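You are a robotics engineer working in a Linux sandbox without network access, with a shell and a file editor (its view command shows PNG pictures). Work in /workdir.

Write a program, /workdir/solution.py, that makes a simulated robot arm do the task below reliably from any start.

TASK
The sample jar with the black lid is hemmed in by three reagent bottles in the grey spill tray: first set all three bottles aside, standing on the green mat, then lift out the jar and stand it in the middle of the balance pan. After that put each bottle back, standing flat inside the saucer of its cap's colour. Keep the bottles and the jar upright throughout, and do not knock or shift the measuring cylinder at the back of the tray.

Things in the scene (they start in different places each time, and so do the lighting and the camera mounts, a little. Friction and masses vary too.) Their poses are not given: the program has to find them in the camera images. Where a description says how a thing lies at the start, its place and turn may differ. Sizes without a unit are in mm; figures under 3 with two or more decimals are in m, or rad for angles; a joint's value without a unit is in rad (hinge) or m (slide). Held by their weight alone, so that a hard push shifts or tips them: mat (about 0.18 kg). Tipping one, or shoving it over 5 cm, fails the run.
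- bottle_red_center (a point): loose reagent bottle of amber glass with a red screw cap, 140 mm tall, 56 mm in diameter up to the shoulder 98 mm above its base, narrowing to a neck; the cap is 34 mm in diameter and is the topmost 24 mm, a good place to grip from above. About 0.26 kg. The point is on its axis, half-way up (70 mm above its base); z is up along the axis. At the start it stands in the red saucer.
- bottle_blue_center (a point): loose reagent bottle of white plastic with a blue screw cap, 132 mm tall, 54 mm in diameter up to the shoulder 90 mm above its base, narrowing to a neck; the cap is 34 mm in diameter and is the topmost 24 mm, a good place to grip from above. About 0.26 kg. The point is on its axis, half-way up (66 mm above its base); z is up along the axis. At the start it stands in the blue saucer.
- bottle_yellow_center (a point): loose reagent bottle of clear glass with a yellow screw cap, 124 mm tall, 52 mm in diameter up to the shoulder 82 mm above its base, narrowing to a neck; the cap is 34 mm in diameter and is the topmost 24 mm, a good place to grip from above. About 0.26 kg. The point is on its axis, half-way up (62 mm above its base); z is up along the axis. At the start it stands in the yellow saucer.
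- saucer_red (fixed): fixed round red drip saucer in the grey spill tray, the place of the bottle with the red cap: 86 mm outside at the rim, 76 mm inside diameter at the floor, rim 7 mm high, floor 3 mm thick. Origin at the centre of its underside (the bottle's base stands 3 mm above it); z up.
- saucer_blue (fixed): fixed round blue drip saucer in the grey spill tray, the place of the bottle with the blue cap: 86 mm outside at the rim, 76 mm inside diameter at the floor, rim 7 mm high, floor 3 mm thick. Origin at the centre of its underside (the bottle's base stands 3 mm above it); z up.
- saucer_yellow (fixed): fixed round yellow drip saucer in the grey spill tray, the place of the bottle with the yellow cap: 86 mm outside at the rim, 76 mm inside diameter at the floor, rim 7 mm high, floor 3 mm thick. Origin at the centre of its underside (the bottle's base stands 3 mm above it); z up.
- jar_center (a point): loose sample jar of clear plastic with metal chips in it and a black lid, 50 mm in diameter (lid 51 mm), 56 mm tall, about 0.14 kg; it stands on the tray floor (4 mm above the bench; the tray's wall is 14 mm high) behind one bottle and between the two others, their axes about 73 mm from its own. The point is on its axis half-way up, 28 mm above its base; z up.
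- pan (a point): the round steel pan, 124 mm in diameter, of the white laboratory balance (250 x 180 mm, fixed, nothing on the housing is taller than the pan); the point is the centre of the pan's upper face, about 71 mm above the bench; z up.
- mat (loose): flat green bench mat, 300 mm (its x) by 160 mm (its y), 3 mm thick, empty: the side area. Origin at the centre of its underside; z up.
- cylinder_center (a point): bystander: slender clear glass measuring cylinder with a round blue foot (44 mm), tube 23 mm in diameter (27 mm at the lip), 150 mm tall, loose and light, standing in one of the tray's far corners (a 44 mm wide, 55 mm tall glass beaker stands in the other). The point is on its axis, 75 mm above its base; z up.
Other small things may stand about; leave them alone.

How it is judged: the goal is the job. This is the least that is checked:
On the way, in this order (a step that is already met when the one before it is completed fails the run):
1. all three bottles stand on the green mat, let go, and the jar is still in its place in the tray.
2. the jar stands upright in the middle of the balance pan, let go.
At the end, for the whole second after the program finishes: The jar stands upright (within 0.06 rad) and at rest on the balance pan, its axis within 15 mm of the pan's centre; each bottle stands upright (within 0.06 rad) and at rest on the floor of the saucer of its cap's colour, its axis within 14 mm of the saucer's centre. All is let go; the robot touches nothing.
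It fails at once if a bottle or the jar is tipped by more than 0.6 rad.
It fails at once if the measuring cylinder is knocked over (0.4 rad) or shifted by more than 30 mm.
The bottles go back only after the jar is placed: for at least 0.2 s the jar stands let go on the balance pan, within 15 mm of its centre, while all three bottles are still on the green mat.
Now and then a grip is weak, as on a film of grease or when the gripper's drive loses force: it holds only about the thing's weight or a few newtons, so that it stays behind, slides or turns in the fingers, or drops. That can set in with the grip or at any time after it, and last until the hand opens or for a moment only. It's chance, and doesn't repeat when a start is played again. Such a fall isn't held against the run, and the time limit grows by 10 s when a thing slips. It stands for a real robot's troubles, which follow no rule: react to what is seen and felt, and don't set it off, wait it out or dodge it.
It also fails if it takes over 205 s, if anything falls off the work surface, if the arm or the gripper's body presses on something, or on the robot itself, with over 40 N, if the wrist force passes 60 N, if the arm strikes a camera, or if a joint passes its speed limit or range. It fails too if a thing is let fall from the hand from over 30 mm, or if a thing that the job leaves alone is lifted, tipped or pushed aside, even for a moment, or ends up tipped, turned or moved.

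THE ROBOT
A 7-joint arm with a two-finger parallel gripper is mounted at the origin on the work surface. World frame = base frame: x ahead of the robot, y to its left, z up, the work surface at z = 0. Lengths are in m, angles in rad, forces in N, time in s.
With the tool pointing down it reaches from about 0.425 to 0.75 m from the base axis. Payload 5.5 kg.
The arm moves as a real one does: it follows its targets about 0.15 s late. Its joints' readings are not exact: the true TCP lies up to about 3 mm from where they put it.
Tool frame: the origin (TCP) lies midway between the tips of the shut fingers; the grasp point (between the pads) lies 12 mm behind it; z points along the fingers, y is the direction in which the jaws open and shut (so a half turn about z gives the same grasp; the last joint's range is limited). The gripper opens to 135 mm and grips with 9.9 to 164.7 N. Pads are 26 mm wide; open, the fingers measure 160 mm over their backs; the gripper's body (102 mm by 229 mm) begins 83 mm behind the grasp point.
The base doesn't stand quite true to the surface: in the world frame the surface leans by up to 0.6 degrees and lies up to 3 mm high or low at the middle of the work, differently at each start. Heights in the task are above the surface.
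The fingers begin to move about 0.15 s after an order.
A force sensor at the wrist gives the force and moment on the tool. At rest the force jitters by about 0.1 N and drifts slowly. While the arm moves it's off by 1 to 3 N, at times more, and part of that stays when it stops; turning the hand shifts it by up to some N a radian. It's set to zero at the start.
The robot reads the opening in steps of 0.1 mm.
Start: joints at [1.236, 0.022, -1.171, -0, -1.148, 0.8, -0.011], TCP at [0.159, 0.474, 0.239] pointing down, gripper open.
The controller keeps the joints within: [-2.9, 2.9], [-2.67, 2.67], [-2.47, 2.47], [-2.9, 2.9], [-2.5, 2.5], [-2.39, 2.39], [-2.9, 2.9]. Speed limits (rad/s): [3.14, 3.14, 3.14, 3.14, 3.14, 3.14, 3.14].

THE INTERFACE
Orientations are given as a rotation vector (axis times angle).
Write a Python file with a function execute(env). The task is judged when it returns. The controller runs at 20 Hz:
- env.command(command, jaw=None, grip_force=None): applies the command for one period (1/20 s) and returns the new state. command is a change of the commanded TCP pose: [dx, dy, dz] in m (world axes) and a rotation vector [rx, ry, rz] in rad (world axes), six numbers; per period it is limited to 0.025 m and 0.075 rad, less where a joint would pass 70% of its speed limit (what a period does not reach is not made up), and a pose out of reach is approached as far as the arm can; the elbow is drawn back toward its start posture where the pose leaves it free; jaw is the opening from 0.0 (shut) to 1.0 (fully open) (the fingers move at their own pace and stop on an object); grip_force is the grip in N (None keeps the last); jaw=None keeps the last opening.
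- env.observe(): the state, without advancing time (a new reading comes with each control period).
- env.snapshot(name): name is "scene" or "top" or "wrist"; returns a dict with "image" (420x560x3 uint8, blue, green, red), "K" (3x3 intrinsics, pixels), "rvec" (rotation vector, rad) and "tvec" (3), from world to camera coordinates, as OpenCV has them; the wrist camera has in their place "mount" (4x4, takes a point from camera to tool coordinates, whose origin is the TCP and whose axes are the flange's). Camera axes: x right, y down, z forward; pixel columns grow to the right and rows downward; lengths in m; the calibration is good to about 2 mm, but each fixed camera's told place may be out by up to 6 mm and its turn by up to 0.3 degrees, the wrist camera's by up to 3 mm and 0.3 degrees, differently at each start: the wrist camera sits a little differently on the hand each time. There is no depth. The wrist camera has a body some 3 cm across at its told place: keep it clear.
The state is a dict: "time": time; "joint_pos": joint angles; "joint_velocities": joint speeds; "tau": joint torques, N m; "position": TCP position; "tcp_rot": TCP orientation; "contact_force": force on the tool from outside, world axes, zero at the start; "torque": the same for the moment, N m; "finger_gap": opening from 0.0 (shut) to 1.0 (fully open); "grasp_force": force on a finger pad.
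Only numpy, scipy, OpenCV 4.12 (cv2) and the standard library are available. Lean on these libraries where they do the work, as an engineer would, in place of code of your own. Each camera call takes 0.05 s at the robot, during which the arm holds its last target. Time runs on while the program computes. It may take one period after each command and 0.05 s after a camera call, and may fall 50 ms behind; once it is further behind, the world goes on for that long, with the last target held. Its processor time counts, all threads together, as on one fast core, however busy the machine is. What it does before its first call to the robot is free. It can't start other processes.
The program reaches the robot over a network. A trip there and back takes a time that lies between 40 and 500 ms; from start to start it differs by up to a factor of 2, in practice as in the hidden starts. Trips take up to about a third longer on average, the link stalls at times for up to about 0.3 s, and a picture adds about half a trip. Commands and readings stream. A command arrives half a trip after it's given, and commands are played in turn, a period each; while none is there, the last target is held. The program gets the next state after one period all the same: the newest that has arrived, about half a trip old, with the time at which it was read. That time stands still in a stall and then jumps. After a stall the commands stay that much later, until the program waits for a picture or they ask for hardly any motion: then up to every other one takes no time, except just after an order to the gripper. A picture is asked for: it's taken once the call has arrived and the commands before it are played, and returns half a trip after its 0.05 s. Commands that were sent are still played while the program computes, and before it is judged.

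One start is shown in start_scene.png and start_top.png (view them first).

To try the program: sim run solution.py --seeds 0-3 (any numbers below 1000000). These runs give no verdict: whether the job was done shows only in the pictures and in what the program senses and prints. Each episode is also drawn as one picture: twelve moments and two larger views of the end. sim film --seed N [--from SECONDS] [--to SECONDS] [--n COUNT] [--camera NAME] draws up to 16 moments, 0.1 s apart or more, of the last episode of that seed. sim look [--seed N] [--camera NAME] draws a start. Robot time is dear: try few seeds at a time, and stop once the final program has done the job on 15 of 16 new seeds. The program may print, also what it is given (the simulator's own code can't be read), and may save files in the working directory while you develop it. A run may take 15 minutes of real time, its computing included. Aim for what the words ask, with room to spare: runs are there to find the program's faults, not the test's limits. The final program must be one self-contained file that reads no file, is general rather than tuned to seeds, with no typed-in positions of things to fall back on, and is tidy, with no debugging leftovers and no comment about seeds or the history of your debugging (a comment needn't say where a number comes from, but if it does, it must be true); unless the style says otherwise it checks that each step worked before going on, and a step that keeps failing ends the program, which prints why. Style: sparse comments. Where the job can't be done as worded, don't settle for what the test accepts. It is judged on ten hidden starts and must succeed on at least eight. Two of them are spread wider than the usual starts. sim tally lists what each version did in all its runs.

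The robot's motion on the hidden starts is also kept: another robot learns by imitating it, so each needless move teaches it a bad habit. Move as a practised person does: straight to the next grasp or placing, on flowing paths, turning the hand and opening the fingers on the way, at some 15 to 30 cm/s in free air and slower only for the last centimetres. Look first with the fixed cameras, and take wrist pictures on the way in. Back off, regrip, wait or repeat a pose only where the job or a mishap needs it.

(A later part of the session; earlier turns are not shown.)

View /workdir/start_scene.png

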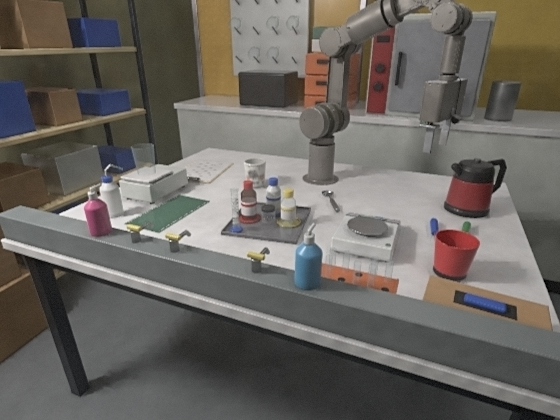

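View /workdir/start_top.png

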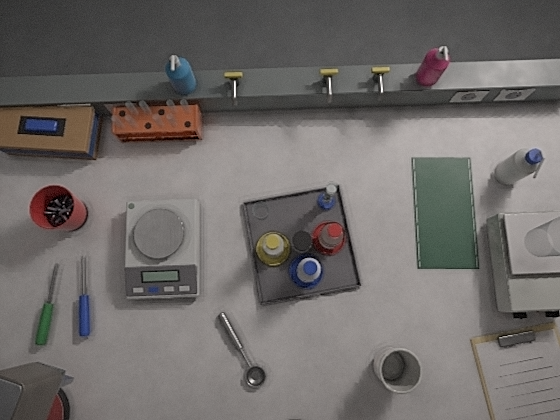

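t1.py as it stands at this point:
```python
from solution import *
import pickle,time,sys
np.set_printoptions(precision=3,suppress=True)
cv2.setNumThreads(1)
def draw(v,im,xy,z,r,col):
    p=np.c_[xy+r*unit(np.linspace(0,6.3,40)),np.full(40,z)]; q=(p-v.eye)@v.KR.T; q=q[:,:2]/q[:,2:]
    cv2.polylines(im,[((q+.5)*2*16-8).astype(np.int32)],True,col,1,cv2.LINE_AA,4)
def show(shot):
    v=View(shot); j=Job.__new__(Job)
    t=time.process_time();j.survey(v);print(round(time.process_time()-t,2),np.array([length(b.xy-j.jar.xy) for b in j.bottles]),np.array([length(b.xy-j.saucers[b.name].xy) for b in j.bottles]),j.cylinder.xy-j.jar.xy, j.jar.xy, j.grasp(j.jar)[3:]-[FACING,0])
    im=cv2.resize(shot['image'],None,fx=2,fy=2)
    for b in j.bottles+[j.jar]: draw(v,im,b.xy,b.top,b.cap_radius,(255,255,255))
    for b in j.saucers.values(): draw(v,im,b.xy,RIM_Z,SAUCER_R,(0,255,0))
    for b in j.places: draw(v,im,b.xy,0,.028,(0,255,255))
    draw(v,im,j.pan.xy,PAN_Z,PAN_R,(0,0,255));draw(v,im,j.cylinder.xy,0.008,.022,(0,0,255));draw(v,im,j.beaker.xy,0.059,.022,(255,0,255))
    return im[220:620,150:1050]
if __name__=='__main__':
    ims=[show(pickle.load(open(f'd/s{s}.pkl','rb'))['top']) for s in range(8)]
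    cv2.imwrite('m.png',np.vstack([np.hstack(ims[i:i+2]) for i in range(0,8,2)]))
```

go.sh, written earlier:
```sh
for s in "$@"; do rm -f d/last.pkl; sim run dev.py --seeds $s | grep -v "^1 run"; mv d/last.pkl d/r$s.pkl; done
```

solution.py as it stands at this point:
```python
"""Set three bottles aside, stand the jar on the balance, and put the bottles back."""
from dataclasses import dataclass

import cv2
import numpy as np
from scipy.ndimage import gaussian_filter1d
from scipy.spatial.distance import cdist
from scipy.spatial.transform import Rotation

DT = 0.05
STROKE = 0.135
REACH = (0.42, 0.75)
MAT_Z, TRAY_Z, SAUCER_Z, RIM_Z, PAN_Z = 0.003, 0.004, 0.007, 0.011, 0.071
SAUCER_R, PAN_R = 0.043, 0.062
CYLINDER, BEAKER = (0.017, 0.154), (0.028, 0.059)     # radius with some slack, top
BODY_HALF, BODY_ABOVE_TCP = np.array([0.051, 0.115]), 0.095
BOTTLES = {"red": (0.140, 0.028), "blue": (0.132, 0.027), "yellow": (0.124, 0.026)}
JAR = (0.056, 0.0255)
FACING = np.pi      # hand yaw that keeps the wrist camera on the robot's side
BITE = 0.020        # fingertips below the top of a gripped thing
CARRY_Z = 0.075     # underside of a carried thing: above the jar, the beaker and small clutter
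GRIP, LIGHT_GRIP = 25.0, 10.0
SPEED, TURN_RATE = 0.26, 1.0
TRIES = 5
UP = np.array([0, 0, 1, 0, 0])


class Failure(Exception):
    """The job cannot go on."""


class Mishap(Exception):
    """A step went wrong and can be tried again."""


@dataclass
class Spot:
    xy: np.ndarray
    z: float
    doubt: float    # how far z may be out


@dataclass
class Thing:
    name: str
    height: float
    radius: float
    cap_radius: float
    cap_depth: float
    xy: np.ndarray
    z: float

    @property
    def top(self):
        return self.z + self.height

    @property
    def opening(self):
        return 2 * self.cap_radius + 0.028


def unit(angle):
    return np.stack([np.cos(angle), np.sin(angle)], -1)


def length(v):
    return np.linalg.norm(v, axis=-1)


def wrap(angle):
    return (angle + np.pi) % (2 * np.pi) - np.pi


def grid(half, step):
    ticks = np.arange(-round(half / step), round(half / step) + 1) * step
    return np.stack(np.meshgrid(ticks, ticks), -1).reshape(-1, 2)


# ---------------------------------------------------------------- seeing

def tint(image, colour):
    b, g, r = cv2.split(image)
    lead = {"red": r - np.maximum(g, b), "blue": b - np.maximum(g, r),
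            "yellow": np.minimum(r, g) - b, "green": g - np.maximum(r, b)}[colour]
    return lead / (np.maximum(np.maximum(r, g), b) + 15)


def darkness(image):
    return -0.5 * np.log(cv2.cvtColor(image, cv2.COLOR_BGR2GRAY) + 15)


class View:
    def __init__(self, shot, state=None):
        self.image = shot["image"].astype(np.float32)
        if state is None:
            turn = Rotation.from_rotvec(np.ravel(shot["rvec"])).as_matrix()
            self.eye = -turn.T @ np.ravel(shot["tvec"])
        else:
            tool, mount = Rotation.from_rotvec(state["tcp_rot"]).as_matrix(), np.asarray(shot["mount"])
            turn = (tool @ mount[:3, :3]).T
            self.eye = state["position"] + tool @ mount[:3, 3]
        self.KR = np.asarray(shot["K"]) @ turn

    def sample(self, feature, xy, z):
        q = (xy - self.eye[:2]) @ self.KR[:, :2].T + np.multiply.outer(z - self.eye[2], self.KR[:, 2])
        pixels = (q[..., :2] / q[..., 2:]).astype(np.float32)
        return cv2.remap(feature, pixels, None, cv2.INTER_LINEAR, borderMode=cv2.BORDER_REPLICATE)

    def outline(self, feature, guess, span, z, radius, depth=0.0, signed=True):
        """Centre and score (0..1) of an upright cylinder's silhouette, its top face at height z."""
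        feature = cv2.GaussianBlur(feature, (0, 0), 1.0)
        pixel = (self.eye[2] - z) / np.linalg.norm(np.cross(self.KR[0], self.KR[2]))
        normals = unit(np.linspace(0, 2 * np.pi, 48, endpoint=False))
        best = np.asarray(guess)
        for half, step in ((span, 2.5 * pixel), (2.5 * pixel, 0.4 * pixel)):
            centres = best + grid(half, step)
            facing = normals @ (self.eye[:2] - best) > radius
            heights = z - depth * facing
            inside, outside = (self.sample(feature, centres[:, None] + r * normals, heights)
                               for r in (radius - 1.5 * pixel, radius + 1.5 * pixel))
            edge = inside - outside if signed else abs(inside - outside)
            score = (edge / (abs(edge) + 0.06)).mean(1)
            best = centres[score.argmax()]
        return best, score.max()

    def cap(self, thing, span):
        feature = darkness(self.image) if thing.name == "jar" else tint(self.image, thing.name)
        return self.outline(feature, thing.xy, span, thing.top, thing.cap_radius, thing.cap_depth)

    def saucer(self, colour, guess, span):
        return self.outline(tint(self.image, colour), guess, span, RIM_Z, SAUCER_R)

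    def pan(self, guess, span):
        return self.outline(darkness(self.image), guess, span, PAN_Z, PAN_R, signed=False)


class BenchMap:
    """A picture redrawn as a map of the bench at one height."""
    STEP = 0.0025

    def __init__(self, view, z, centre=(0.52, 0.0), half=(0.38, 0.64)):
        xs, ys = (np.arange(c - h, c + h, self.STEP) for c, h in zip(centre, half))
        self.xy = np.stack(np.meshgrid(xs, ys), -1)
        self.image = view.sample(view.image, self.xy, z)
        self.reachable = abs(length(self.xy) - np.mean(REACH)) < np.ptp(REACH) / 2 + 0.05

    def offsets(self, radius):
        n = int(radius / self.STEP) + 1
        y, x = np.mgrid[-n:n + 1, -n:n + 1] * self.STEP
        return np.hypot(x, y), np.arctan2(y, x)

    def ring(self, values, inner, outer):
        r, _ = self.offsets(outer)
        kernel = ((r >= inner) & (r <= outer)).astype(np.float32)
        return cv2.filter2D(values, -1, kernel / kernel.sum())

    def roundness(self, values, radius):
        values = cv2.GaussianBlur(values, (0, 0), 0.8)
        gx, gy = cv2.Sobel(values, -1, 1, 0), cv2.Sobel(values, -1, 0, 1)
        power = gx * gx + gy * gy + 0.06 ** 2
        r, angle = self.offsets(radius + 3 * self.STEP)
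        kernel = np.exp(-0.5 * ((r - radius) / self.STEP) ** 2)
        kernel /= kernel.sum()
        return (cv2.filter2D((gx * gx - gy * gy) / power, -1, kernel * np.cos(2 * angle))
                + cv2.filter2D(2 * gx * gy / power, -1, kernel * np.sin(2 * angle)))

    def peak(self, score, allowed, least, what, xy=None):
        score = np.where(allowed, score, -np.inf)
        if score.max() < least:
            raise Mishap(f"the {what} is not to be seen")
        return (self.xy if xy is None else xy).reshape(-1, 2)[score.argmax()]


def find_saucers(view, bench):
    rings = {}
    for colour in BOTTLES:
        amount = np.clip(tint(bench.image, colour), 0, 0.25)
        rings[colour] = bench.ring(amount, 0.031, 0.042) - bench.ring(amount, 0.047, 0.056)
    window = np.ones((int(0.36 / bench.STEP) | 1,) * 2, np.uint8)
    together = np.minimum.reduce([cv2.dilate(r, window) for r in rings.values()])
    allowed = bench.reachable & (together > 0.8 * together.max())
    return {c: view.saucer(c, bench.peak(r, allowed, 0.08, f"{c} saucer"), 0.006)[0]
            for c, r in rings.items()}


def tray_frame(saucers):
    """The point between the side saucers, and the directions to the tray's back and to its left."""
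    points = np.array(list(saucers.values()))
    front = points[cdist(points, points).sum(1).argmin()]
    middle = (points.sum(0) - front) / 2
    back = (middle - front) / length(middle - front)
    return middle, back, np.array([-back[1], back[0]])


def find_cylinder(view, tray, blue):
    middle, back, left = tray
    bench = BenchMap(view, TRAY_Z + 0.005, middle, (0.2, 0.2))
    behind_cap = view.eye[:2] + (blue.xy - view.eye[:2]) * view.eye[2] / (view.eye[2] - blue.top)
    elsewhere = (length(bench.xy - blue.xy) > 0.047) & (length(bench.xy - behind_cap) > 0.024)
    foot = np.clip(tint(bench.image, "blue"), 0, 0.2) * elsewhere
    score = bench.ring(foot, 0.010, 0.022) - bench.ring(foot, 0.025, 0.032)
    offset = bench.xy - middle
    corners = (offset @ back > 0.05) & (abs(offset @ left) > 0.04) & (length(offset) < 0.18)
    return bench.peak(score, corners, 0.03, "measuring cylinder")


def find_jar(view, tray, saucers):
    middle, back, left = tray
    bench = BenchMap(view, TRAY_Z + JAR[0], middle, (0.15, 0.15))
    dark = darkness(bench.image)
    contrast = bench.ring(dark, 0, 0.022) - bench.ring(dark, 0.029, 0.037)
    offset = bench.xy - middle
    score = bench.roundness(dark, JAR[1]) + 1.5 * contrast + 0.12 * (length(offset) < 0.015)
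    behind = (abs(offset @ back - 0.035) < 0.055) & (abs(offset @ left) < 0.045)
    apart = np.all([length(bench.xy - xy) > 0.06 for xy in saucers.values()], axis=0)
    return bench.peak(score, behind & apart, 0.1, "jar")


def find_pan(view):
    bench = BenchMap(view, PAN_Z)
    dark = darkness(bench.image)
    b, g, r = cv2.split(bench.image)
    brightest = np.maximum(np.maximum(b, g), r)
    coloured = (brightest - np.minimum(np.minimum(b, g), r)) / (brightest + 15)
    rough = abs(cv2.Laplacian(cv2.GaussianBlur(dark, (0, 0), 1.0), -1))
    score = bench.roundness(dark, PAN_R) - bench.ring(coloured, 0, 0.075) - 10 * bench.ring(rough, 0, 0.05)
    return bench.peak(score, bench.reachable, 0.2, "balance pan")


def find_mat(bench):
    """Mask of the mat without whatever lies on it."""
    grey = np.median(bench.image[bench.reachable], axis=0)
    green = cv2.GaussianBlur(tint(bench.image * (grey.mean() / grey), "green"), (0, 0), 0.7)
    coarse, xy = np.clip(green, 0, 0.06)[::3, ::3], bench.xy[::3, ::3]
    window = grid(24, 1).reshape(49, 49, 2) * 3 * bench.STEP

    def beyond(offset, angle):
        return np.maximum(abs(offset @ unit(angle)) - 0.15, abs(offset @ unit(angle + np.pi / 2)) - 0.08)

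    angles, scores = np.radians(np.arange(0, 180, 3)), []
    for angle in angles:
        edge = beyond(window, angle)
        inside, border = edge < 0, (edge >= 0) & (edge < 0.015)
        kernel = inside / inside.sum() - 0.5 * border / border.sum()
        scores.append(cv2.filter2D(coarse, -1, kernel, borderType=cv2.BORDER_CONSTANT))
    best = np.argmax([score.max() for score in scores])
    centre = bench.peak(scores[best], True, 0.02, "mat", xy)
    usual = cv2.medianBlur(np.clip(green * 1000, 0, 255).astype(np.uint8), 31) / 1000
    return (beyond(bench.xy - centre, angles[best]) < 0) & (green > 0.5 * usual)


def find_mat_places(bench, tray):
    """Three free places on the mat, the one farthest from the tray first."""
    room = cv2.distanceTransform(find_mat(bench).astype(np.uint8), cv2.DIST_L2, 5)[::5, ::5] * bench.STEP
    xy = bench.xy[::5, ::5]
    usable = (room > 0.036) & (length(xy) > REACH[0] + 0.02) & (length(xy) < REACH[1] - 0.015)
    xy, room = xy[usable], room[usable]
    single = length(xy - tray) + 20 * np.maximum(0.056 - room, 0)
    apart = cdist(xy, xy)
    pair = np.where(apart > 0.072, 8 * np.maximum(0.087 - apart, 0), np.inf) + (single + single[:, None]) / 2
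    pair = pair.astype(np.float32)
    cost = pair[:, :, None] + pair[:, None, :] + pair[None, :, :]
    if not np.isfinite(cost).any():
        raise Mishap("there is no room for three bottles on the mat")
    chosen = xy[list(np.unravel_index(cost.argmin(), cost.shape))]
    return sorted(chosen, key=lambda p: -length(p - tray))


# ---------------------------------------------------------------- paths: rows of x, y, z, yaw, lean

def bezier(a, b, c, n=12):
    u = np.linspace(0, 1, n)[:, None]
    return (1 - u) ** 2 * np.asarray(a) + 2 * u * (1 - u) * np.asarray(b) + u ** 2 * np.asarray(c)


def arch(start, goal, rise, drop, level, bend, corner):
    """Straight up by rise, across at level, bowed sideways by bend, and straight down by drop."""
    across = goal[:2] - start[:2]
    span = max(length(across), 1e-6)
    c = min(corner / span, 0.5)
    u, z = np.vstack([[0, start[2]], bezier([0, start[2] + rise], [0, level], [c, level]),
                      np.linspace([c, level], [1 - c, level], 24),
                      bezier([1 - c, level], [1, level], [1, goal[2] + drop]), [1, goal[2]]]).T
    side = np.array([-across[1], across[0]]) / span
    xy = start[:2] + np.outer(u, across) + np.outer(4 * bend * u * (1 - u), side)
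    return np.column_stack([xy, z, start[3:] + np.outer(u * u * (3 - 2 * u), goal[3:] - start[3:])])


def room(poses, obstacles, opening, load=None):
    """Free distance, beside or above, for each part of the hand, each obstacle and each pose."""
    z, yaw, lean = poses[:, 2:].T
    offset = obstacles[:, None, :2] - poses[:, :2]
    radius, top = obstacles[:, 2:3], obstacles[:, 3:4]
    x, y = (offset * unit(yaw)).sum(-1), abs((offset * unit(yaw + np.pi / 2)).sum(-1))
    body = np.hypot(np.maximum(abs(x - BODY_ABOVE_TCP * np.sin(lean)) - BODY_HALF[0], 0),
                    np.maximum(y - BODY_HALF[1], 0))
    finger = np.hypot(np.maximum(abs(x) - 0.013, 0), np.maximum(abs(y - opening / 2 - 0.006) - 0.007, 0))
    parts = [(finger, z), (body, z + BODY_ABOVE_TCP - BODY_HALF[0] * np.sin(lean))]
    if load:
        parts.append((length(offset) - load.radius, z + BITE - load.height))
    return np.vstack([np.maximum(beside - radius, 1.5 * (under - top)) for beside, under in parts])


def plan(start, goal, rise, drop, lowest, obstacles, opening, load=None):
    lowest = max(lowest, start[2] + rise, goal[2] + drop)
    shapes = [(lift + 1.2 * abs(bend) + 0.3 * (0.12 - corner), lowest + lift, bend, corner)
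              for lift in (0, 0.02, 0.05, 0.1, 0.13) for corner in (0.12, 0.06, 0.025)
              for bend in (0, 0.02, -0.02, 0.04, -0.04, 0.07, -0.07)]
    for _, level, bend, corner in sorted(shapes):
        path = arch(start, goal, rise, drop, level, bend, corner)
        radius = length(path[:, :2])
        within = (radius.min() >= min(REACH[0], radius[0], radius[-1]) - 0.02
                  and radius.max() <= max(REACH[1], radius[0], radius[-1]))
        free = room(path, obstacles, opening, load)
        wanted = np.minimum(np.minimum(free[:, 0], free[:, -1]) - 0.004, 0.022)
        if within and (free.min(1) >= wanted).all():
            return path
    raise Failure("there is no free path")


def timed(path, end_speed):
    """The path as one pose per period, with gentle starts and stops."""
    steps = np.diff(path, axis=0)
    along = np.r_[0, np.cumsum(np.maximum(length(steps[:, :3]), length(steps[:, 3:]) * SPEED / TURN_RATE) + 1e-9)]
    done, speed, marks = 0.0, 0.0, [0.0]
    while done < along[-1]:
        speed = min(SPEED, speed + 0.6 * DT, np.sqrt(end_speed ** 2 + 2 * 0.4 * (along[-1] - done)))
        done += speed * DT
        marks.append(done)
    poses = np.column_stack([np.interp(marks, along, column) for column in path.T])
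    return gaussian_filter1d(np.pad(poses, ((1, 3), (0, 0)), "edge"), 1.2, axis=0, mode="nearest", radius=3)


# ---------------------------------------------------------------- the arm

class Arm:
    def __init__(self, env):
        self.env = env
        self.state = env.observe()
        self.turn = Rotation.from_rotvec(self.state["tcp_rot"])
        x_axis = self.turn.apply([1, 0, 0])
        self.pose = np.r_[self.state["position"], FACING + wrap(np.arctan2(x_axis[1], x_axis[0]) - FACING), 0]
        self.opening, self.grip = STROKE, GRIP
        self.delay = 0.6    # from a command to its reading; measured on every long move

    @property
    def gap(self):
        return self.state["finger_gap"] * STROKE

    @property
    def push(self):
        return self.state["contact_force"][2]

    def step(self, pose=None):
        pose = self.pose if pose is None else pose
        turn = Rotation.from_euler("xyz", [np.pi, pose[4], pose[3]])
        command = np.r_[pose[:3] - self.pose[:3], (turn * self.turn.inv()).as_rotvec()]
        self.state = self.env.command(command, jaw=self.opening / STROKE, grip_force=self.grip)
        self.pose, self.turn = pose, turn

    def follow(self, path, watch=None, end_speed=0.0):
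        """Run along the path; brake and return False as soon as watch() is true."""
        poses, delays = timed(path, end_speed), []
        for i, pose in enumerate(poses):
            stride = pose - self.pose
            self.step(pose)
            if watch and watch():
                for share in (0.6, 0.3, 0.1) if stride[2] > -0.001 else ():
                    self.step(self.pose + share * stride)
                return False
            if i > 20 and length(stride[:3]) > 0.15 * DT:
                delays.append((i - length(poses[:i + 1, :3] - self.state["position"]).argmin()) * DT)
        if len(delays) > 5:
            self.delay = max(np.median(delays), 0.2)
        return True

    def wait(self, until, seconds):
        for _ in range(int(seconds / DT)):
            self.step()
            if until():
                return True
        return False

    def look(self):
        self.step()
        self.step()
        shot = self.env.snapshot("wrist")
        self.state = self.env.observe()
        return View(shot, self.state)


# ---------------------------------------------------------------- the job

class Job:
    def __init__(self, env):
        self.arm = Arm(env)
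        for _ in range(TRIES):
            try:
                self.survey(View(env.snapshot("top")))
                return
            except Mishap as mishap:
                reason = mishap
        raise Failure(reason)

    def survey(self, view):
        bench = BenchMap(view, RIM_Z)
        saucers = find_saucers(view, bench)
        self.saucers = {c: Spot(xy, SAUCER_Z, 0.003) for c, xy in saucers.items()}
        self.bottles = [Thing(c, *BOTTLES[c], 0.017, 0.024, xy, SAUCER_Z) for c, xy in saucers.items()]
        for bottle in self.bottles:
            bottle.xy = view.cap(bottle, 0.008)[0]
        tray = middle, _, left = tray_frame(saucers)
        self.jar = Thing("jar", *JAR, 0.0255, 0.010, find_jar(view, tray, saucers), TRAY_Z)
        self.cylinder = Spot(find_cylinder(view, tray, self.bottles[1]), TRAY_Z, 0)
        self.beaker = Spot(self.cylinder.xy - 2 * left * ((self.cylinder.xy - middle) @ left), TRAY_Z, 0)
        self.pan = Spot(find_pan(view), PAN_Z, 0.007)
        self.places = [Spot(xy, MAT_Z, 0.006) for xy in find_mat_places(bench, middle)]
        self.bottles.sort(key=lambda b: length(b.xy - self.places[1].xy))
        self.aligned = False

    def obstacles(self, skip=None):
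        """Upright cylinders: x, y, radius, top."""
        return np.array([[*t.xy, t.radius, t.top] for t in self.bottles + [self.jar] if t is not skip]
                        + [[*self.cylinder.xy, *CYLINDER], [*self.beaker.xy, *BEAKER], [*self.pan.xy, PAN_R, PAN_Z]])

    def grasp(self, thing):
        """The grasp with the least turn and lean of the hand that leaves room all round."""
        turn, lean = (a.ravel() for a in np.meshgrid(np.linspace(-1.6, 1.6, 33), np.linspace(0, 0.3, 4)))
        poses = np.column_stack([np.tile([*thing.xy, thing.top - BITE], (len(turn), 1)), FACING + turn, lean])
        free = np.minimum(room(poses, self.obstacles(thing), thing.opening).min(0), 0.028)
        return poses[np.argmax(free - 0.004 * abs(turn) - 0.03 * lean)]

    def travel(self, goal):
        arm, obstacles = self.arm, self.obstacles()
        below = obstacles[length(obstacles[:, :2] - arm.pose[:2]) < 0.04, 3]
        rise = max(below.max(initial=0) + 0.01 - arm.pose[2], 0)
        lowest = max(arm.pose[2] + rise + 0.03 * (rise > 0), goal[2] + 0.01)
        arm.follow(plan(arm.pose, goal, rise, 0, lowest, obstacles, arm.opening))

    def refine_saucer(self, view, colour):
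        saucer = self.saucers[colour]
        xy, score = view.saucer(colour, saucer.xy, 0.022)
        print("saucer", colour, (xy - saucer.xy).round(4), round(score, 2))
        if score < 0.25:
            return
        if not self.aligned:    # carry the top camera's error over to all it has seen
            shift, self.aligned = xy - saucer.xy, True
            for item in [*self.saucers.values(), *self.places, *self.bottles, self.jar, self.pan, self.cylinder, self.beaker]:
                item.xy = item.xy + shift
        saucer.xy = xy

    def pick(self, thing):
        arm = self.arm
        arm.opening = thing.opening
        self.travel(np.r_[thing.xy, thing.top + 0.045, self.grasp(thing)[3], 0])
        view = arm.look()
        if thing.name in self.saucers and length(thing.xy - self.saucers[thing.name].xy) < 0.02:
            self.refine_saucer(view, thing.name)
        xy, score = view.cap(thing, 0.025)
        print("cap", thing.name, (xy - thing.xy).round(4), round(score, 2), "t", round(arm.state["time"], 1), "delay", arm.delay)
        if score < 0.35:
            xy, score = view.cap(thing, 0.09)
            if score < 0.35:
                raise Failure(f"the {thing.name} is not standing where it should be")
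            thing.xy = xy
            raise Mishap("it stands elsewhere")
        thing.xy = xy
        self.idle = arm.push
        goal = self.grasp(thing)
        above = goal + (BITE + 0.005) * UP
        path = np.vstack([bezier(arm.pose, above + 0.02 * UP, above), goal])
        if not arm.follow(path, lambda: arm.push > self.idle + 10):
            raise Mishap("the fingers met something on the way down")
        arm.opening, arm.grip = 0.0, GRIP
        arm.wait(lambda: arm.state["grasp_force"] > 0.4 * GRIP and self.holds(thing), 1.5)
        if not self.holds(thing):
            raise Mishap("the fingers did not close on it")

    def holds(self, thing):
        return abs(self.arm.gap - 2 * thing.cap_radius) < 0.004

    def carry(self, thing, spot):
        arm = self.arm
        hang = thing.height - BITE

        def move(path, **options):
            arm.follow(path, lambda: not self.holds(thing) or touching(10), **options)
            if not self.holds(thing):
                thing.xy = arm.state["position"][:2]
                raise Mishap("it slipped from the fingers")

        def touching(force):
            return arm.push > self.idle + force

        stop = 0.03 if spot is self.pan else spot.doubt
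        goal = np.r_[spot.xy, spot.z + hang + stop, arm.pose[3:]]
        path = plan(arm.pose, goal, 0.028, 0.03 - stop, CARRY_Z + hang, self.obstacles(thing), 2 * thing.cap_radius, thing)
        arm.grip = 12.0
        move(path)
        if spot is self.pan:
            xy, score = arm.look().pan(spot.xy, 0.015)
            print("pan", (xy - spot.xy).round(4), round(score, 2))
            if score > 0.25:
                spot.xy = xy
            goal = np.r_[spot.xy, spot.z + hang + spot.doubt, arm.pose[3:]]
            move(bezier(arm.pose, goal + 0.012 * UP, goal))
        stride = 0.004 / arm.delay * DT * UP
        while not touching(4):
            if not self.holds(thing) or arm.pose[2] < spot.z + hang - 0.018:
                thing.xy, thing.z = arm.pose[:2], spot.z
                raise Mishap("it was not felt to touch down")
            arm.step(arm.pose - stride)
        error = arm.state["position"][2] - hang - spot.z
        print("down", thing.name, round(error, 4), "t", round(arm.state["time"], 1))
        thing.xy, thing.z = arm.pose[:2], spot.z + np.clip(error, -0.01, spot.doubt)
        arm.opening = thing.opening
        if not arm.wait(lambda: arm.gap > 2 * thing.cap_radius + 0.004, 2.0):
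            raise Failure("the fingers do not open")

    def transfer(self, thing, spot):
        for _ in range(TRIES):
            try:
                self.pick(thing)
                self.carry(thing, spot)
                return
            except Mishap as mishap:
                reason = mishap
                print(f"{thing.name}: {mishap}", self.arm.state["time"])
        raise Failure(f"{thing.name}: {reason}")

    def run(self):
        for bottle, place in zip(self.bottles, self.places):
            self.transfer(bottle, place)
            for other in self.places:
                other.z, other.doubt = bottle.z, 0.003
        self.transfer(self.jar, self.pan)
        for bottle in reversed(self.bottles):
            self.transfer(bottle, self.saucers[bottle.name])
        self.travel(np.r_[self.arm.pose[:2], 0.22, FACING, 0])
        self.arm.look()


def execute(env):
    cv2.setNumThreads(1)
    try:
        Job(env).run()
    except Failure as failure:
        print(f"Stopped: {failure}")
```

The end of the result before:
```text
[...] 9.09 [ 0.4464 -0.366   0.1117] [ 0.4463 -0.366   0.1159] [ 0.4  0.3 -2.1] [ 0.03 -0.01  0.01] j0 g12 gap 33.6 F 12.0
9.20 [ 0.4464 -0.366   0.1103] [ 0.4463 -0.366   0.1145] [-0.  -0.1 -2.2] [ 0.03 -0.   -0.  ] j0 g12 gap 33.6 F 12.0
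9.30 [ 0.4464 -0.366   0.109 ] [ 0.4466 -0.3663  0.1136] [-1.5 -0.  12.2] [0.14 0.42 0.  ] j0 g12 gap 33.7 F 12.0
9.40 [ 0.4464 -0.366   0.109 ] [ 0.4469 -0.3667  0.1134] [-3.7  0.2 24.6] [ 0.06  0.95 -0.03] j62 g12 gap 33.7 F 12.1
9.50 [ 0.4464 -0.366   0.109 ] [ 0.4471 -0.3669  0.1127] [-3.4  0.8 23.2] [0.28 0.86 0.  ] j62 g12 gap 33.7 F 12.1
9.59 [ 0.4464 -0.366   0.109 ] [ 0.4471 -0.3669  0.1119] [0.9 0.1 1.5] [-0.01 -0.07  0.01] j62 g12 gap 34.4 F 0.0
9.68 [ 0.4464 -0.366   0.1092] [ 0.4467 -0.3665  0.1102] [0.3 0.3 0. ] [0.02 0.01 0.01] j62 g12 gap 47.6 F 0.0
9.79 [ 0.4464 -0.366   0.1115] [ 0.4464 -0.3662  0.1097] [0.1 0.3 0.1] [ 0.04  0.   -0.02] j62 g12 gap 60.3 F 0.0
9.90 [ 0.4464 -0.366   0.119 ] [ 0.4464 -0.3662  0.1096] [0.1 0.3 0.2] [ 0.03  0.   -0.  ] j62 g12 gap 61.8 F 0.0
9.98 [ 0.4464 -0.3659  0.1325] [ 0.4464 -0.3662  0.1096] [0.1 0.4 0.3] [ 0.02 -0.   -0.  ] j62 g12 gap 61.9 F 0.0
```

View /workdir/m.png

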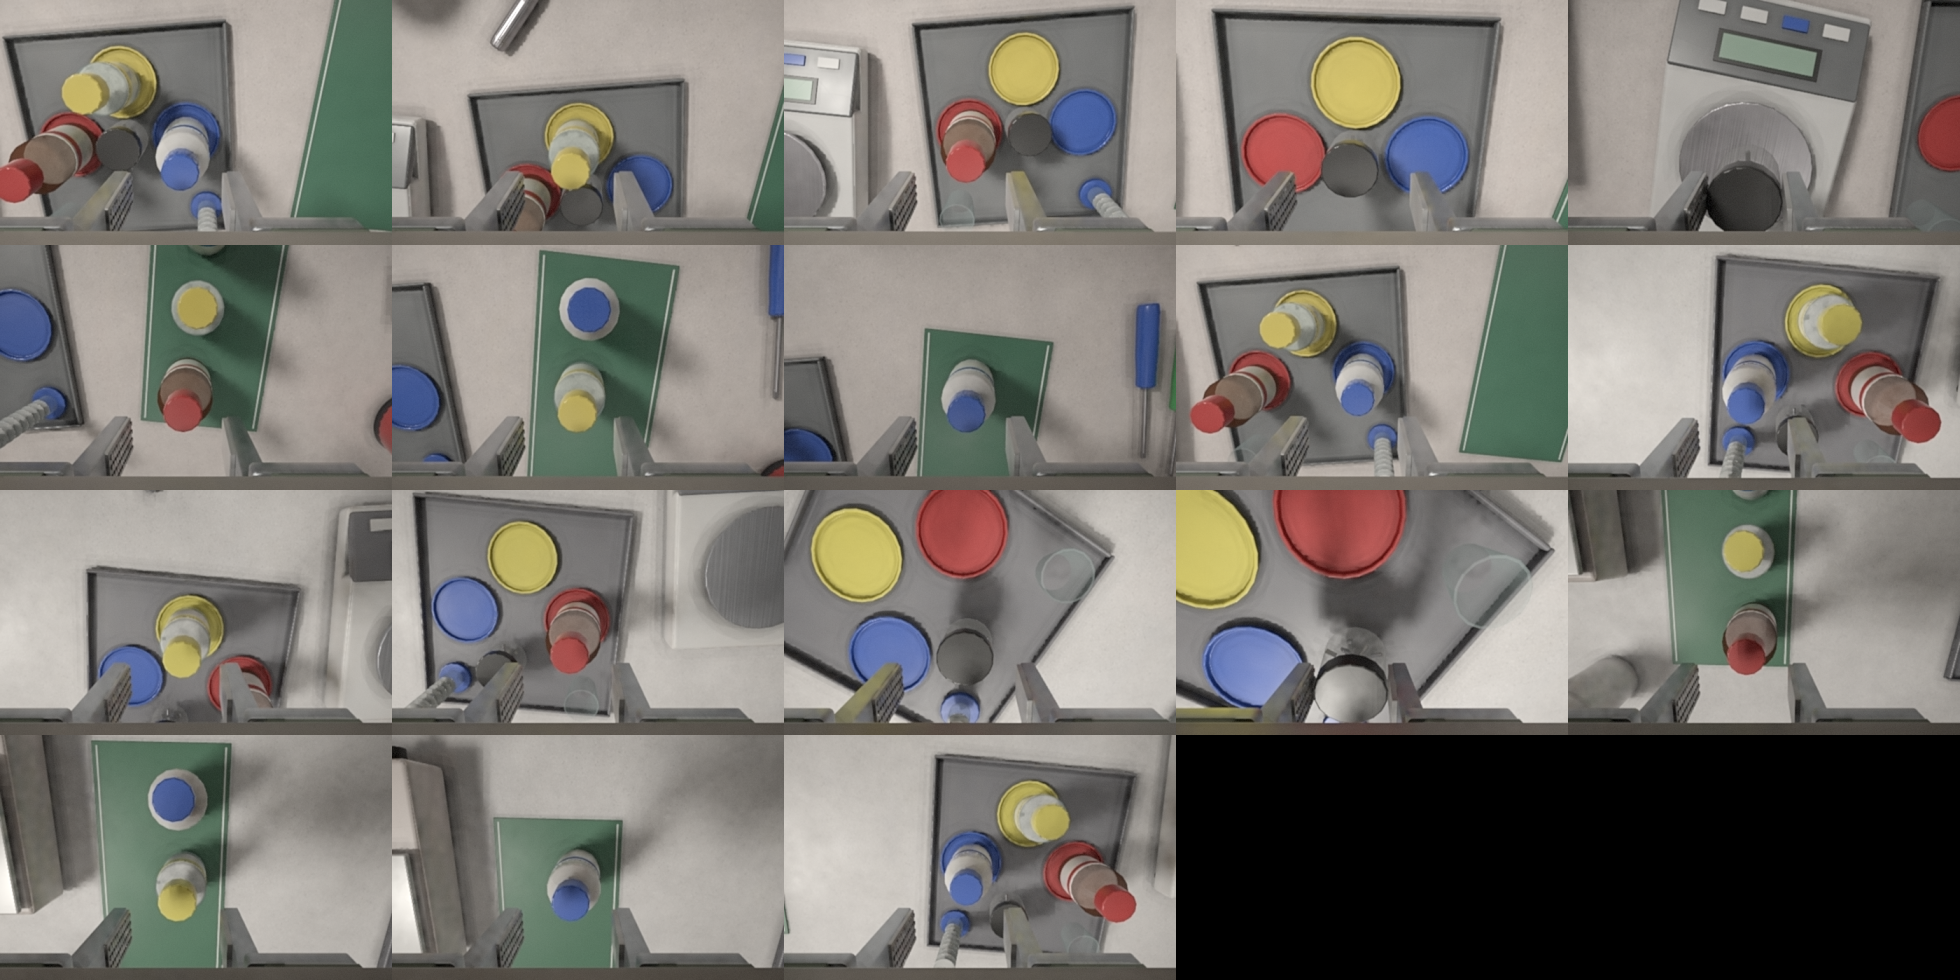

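```bash
cd /workdir; cat > t4.py <<'E'
from t1 import *
log,shots=pickle.load(open('d/r137.pkl','rb'))
j=Job.__new__(Job); j.survey(View(shots[0][1]))
W=[(View(r,st),r['image'],st) for n,r,st,k in shots if n=='wrist']
v,im,st=W[4]; im=cv2.resize(im,None,fx=2,fy=2)
xy,sc=v.pan(st['position'][:2],.02); print(xy,sc,st['position'],j.pan.xy)
draw(v,im,xy,PAN_Z,PAN_R,(0,0,255)); draw(v,im,st['position'][:2],PAN_Z,PAN_R,(0,255,0))
v,im2,st=W[3]; im2=cv2.resize(im2,None,fx=2,fy=2)
xy,sc=v.cap(j.jar,.02); draw(v,im2,xy,.06,.0255,(0,0,255))
for c,s in j.saucers.items():
    print(c,s.xy,[ (w[0].saucer(c,s.xy,.02)[0]-s.xy).round(4)*1000 for w in W[:4]])
cv2.imwrite('m.png',np.hstack([im[150:700,200:850],im2[150:700,200:850]]))
E
python3 t4.py
```

View /workdir/m.png

View /workdir/pics/film_11_137.png

```text
[ 0.544 -0.307] 0.46814957 [ 0.534 -0.304  0.138] [ 0.53  -0.305]
red [ 0.494 -0.079] [array([6.1, 2.1]), array([ 6. , -0.7]), array([ 7.4, -1.5]), array([5.9, 0.3])]
blue [0.485 0.066] [array([3.6, 0.7]), array([2.8, 0.7]), array([4.7, 0. ]), array([ 3.9, -0.5])]
yellow [ 0.419 -0.011] [array([5. , 2.5]), array([3.1, 0.7]), array([6.6, 0.4]), array([5.3, 0. ])]
```

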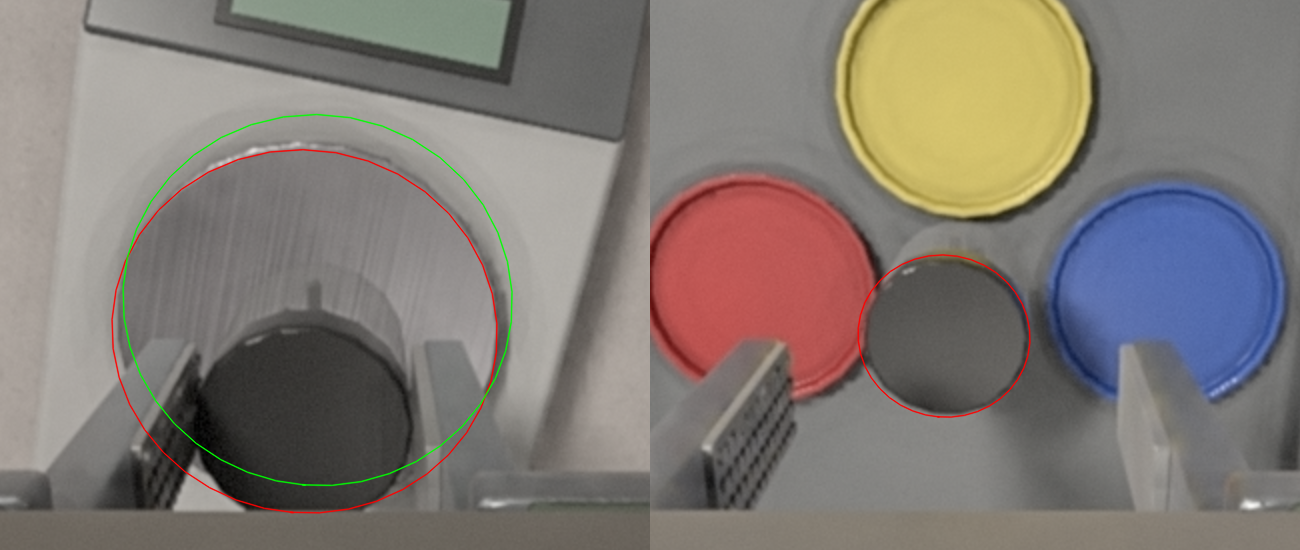

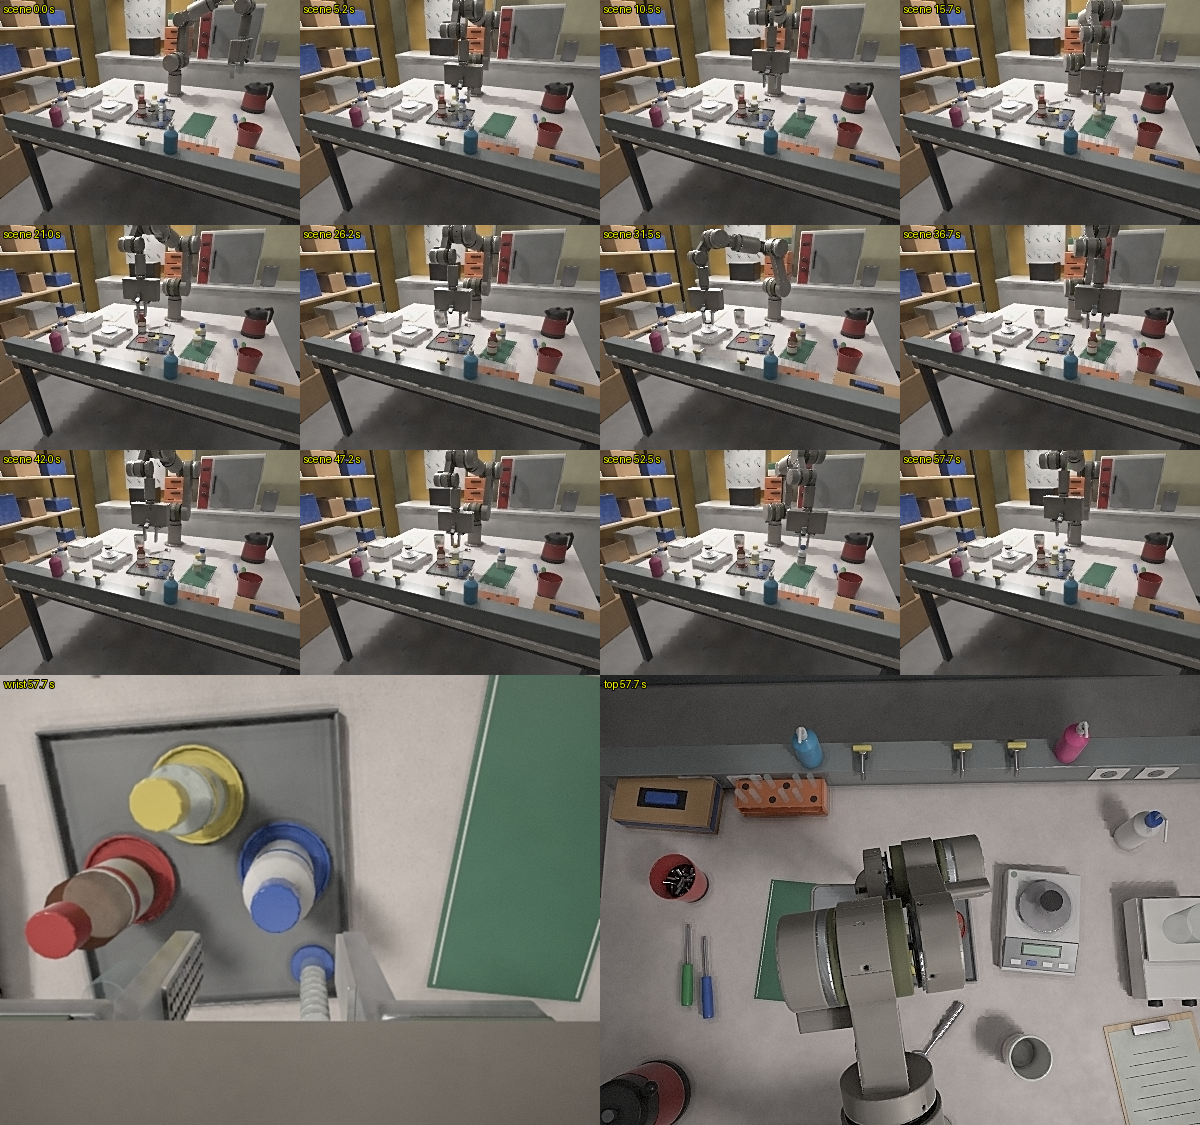

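```bash
cd /workdir; python3 - <<'E'
s=open('solution.py').read()
def rep(a,b,new):
    global s
    i=s.index(a); j=s.index(b,i); s=s[:i]+new+s[j:]
rep('def timed','# ------','''def timed(path, creep=0.0, creep_speed=0.0):
    """The path as one pose per period, easing in and out; its last `creep` metres are taken slowly."""
    steps = np.diff(path, axis=0)
    along = np.r_[0, np.cumsum(np.maximum(length(steps[:, :3]), length(steps[:, 3:]) * SPEED / TURN_RATE) + 1e-9)]
    speed, marks = 0.0, [0.0]
    while marks[-1] < along[-1]:
        ahead = max(along[-1] - creep - marks[-1], 0)
        speed = min(SPEED, speed + 0.6 * DT, np.sqrt(creep_speed ** 2 + 2 * 0.4 * ahead))
        marks.append(marks[-1] + speed * DT)
    poses = np.column_stack([np.interp(marks, along, column) for column in path.T])
    return gaussian_filter1d(np.pad(poses, ((1, 3), (0, 0)), "edge"), 1.2, axis=0, mode="nearest", radius=3)


''')
s=s.replace("def follow(self, path, watch=None, end_speed=0.0):","def follow(self, path, watch=None, creep=0.0):").replace("timed(path, end_speed), []","timed(path, creep, 0.0035 / self.delay if creep else 0), []")
s=s.replace('''        if len(delays) > 5:
            self.delay = max(np.median(delays), 0.2)
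''','''                self.delay = max(np.median(delays), 0.25)
''')
s=s.replace("GRIP, LIGHT_GRIP = 25.0, 10.0","GRIP = 14.0         # light enough to slide before a set-down presses hard")
s=s.replace("self.opening, self.grip = STROKE, GRIP","self.opening = STROKE").replace("grip_force=self.grip","grip_force=GRIP").replace("arm.opening, arm.grip = 0.0, GRIP","arm.opening = 0.0")
rep('    def carry','        error = arm','''    def carry(self, thing, spot):
        arm = self.arm
        hang = thing.height - BITE

        def landed():
            return arm.push > self.idle + 4 and length(arm.state["position"][:2] - spot.xy) < 0.006

        def move(path, creep=0.0):
            stopped = not arm.follow(path, lambda: not self.holds(thing) or landed(), creep)
            if not self.holds(thing):
                thing.xy = arm.state["position"][:2]
                raise Mishap("it slipped from the fingers")
            return stopped

        def over(height):
            return np.r_[spot.xy, spot.z + hang + height, arm.pose[3:]]

        path = plan(arm.pose, over(0.03), 0.028, 0, CARRY_Z + hang, self.obstacles(thing), 2 * thing.cap_radius, thing)
        if spot is self.pan:
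            move(path)
            xy, score = arm.look().pan(spot.xy, 0.018)
            print("pan", (xy - spot.xy).round(4), round(score, 2))
            if score > 0.25:
                spot.xy = xy
            path = bezier(arm.pose, over(0.02), over(0.01))
        if not move(np.vstack([path, over(-0.016)]), 0.016 + spot.doubt):
            thing.xy, thing.z = arm.pose[:2], spot.z
            raise Mishap("it was not felt to touch down")
''')
s=s.replace("20 * np.maximum(0.056 - room, 0)","20 * np.maximum(0.060 - room, 0)")
s=s.replace('''radius, depth=0.0, signed=True):''','''radius, depth=0.0, signed=True, arc=np.pi):''')
s=s.replace('''        normals = unit(np.linspace(0, 2 * np.pi, 48, endpoint=False))
        best = np.asarray(guess)
''','''        best = np.asarray(guess)
        normals = unit(np.arctan2(*(self.eye[:2] - best)[::-1]) + np.linspace(-arc, arc, 48))
''')
s=s.replace("PAN_R, signed=False)","PAN_R, signed=False, arc=1.6)")
open('solution.py','w').write(s)
E
bash go.sh 102 1 4 7 116 120
```

```text
seed 102: ran (62.78 s, 0.71 s of it while the program computed)
  peaks (forces smoothed over 0.04 s; joint_speed as a share of its limit): {'wrist_N': 29.73, 'joint_speed': 0.45}
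  printed:
    saucer blue [-0.0061 -0.001 ] 0.51
    cap blue [-0.0005  0.    ] 0.59 t 4.6 delay 0.30000000000000004
    down blue -0.0016 t 9.3
    saucer yellow [-0.0011  0.0018] 0.56
    cap yellow [0.004  0.0014] 0.66 t 12.6 delay 0.30000000000000004
    down yellow -0.0006 t 17.4
    saucer red [-0.0029  0.0004] 0.52
    cap red [-0.0035 -0.0021] 0.6 t 20.9 delay 0.30000000000000004
    down red -0.0002 t 25.8
    cap jar [0.0012 0.001 ] 0.4 t 29.1 delay 0.4
    pan [-0.0021  0.0021] 0.61
    down jar 0.0021 t 34.4
    cap red [ 0.0004 -0.0012] 0.61 t 38.6 delay 0.30000000000000004
    down red 0.0002 t 43.6
    cap yellow [-0.001  -0.0012] 0.63 t 47.2 delay 0.35000000000000003
    down yellow 0.0006 t 52.0
    cap blue [-0.0002 -0.0007] 0.65 t 55.2 delay 0.30000000000000004
    down blue 0.0009 t 59.5
seed 102 drawn, picture: /workdir/pics/film_13_102.png
seed 1: ran (59.5 s, 0.73 s of it while the program computed)
  peaks (forces smoothed over 0.04 s; joint_speed as a share of its limit): {'wrist_N': 32.83, 'joint_speed': 0.27}
  printed:
    saucer yellow [ 0.0084 -0.007 ] 0.49
    cap yellow [-0.0035 -0.0026] 0.68 t 3.9 delay 0.25
    yellow: it slipped from the fingers 6.0833
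    saucer yellow [0. 0.] 0.47
    cap yellow [ 0.0145 -0.0147] 0.69 t 7.3 delay 0.25
    down yellow 0.0017 t 11.4
    saucer red [ 0.0018 -0.0004] 0.51
    cap red [-0.0063 -0.0035] 0.69 t 14.2 delay 0.30000000000000004
    down red -0.0013 t 18.4
    saucer blue [0.001  0.0007] 0.47
    cap blue [-0.0007 -0.0002] 0.68 t 21.3 delay 0.30000000000000004
    down blue -0.0006 t 25.8
    cap jar [ 0.0009 -0.0016] 0.43 t 28.5 delay 0.35000000000000003
    pan [ 0.0048 -0.0025] 0.46
    down jar 0.001 t 34.2
    cap blue [-0.0002  0.0007] 0.68 t 38.4 delay 0.30000000000000004
    down blue -0.0001 t 42.7
    cap red [0.0002 0.    ] 0.71 t 45.7 delay 0.30000000000000004
    down red 0.0007 t 49.7
    cap yellow [0.0002 0.0014] 0.71 t 52.4 delay 0.30000000000000004
    down yellow 0.0006 t 56.3
seed 1 drawn, picture: /workdir/pics/film_14_1.png
seed 4: ran (64.63 s, 0.72 s of it while the program computed)
  peaks (forces smoothed over 0.04 s; joint_speed as a share of its limit): {'wrist_N': 28.15, 'joint_speed': 0.18}
  printed:
    saucer blue [0.0018 0.0003] 0.48
    cap blue [ 0.0007 -0.001 ] 0.63 t 4.9 delay 0.25
    down blue 0.0024 t 9.6
    saucer red [-0.0018  0.0014] 0.52
    cap red [-0.0018 -0.0016] 0.68 t 13.1 delay 0.25
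    down red -0.0008 t 17.8
    saucer yellow [-0.0031 -0.0003] 0.51
    cap yellow [ 0.0004 -0.0004] 0.64 t 21.5 delay 0.30000000000000004
    down yellow 0.0003 t 26.6
    cap jar [0.0026 0.0012] 0.47 t 29.9 delay 0.25
    pan [-0.0002  0.0033] 0.47
    down jar 0.0006 t 35.3
    cap yellow [ 0.0007 -0.0018] 0.63 t 39.9 delay 0.45
    down yellow 0.0008 t 45.0
    cap red [-0.0007 -0.0018] 0.67 t 48.7 delay 0.30000000000000004
    down red -0.0004 t 53.4
    cap blue [-0.0002 -0.001 ] 0.66 t 56.8 delay 0.25
    down blue 0.0001 t 61.4
seed 4 drawn, picture: /workdir/pics/film_15_4.png
seed 7: ran (61.03 s, 0.75 s of it while the program computed)
  peaks (forces smoothed over 0.04 s; joint_speed as a share of its limit): {'wrist_N': 28.1, 'joint_speed': 0.17}
  printed:
    saucer blue [-0.0018  0.0028] 0.51
    cap blue [ 0.0024 -0.0014] 0.68 t 3.9 delay 0.35000000000000003
    down blue 0.0015 t 8.2
    saucer yellow [0.0003 0.001 ] 0.51
    cap yellow [ 0.0002 -0.0058] 0.66 t 10.9 delay 0.25
    down yellow 0.0009 t 15.2
    saucer red [0.0033 0.0011] 0.53
    cap red [ 0.0012 -0.0026] 0.71 t 18.4 delay 0.4
    down red 0.0009 t 22.9
    cap jar [ 0.0007 -0.0002] 0.48 t 25.7 delay 0.25
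    pan [ 0.0018 -0.0033] 0.51
    down jar -0.0029 t 31.6
    cap red [-0.0014  0.0007] 0.69 t 36.0 delay 0.25
    down red 0.0004 t 40.3
    cap yellow [-0.0014  0.0007] 0.7 t 43.2 delay 0.25
    yellow: it slipped from the fingers 45.6417
    cap yellow [-0.0018  0.0093] 0.7 t 46.9 delay 0.25
    down yellow 0.0005 t 50.9
    cap blue [-0.0002  0.0007] 0.71 t 53.7 delay 0.25
    down blue 0.0007 t 57.9
seed 7 drawn, picture: /workdir/pics/film_16_7.png
seed 116: ran (68.73 s, 0.7 s of it while the program computed)
  peaks (forces smoothed over 0.04 s; joint_speed as a share of its limit): {'wrist_N': 29.9, 'joint_speed': 0.37}
  printed:
    saucer blue [-0.0003 -0.0025] 0.52
    cap blue [ 0.0012 -0.0016] 0.7 t 4.3 delay 0.30000000000000004
    down blue -0.0003 t 8.8
    saucer yellow [ 0.     -0.0018] 0.51
    cap yellow [-0.0016 -0.0032] 0.65 t 11.8 delay 0.4
    down yellow 0.0005 t 16.2
    saucer red [-0.0011  0.0018] 0.54
    cap red [ 0.0018 -0.003 ] 0.68 t 19.3 delay 0.35000000000000003
    red: it slipped from the fingers 21.4583
    saucer red [0.     0.0004] 0.55
    cap red [ 0.0014 -0.0105] 0.68 t 22.6 delay 0.35000000000000003
    red: it slipped from the fingers 24.8167
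    saucer red [0.0007 0.0004] 0.55
    cap red [ 0.0026 -0.0114] 0.68 t 26.0 delay 0.35000000000000003
    down red 0.0005 t 30.4
    cap jar [0.0049 0.0056] 0.46 t 33.8 delay 0.35000000000000003
    pan [ 0.0109 -0.0038] 0.51
    down jar -0.0007 t 42.5
    cap red [-0.0004 -0.0004] 0.68 t 46.9 delay 0.4
    down red 0.0006 t 51.4
    cap yellow [-0.0002  0.0004] 0.69 t 54.4 delay 0.30000000000000004
    down yellow 0.0011 t 58.6
    cap blue [ 0.0007 -0.0002] 0.72 t 61.5 delay 0.30000000000000004
    down blue 0.0004 t 65.5
seed 116 drawn, picture: /workdir/pics/film_17_116.png
seed 120: ran (61.5 s, 0.74 s of it while the program computed)
  peaks (forces smoothed over 0.04 s; joint_speed as a share of its limit): {'wrist_N': 33.68, 'joint_speed': 0.2}
  printed:
    saucer blue [0.     0.0093] 0.51
    cap blue [ 0.     -0.0012] 0.62 t 5.3 delay 0.25
    down blue 0.0033 t 9.8
    saucer yellow [ 0.     -0.0018] 0.53
    cap yellow [-0.0004 -0.0018] 0.68 t 13.0 delay 0.25
    down yellow -0.0004 t 17.2
    saucer red [-0.0007  0.0007] 0.54
    cap red [ 0.     -0.0035] 0.63 t 20.4 delay 0.25
    down red 0.0 t 25.1
    cap jar [ 0.0028 -0.0063] 0.4 t 28.2 delay 0.25
    pan [0.001  0.0035] 0.49
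    down jar -0.0009 t 34.0
    cap red [-0.0018 -0.0021] 0.6 t 38.3 delay 0.4
    down red 0.0007 t 42.9
    cap yellow [-0.0019 -0.0007] 0.67 t 46.2 delay 0.30000000000000004
    down yellow 0.001 t 50.4
    cap blue [ 0.     -0.0007] 0.69 t 53.5 delay 0.25
    down blue 0.0002 t 58.2
seed 120 drawn, picture: /workdir/pics/film_18_120.png
```

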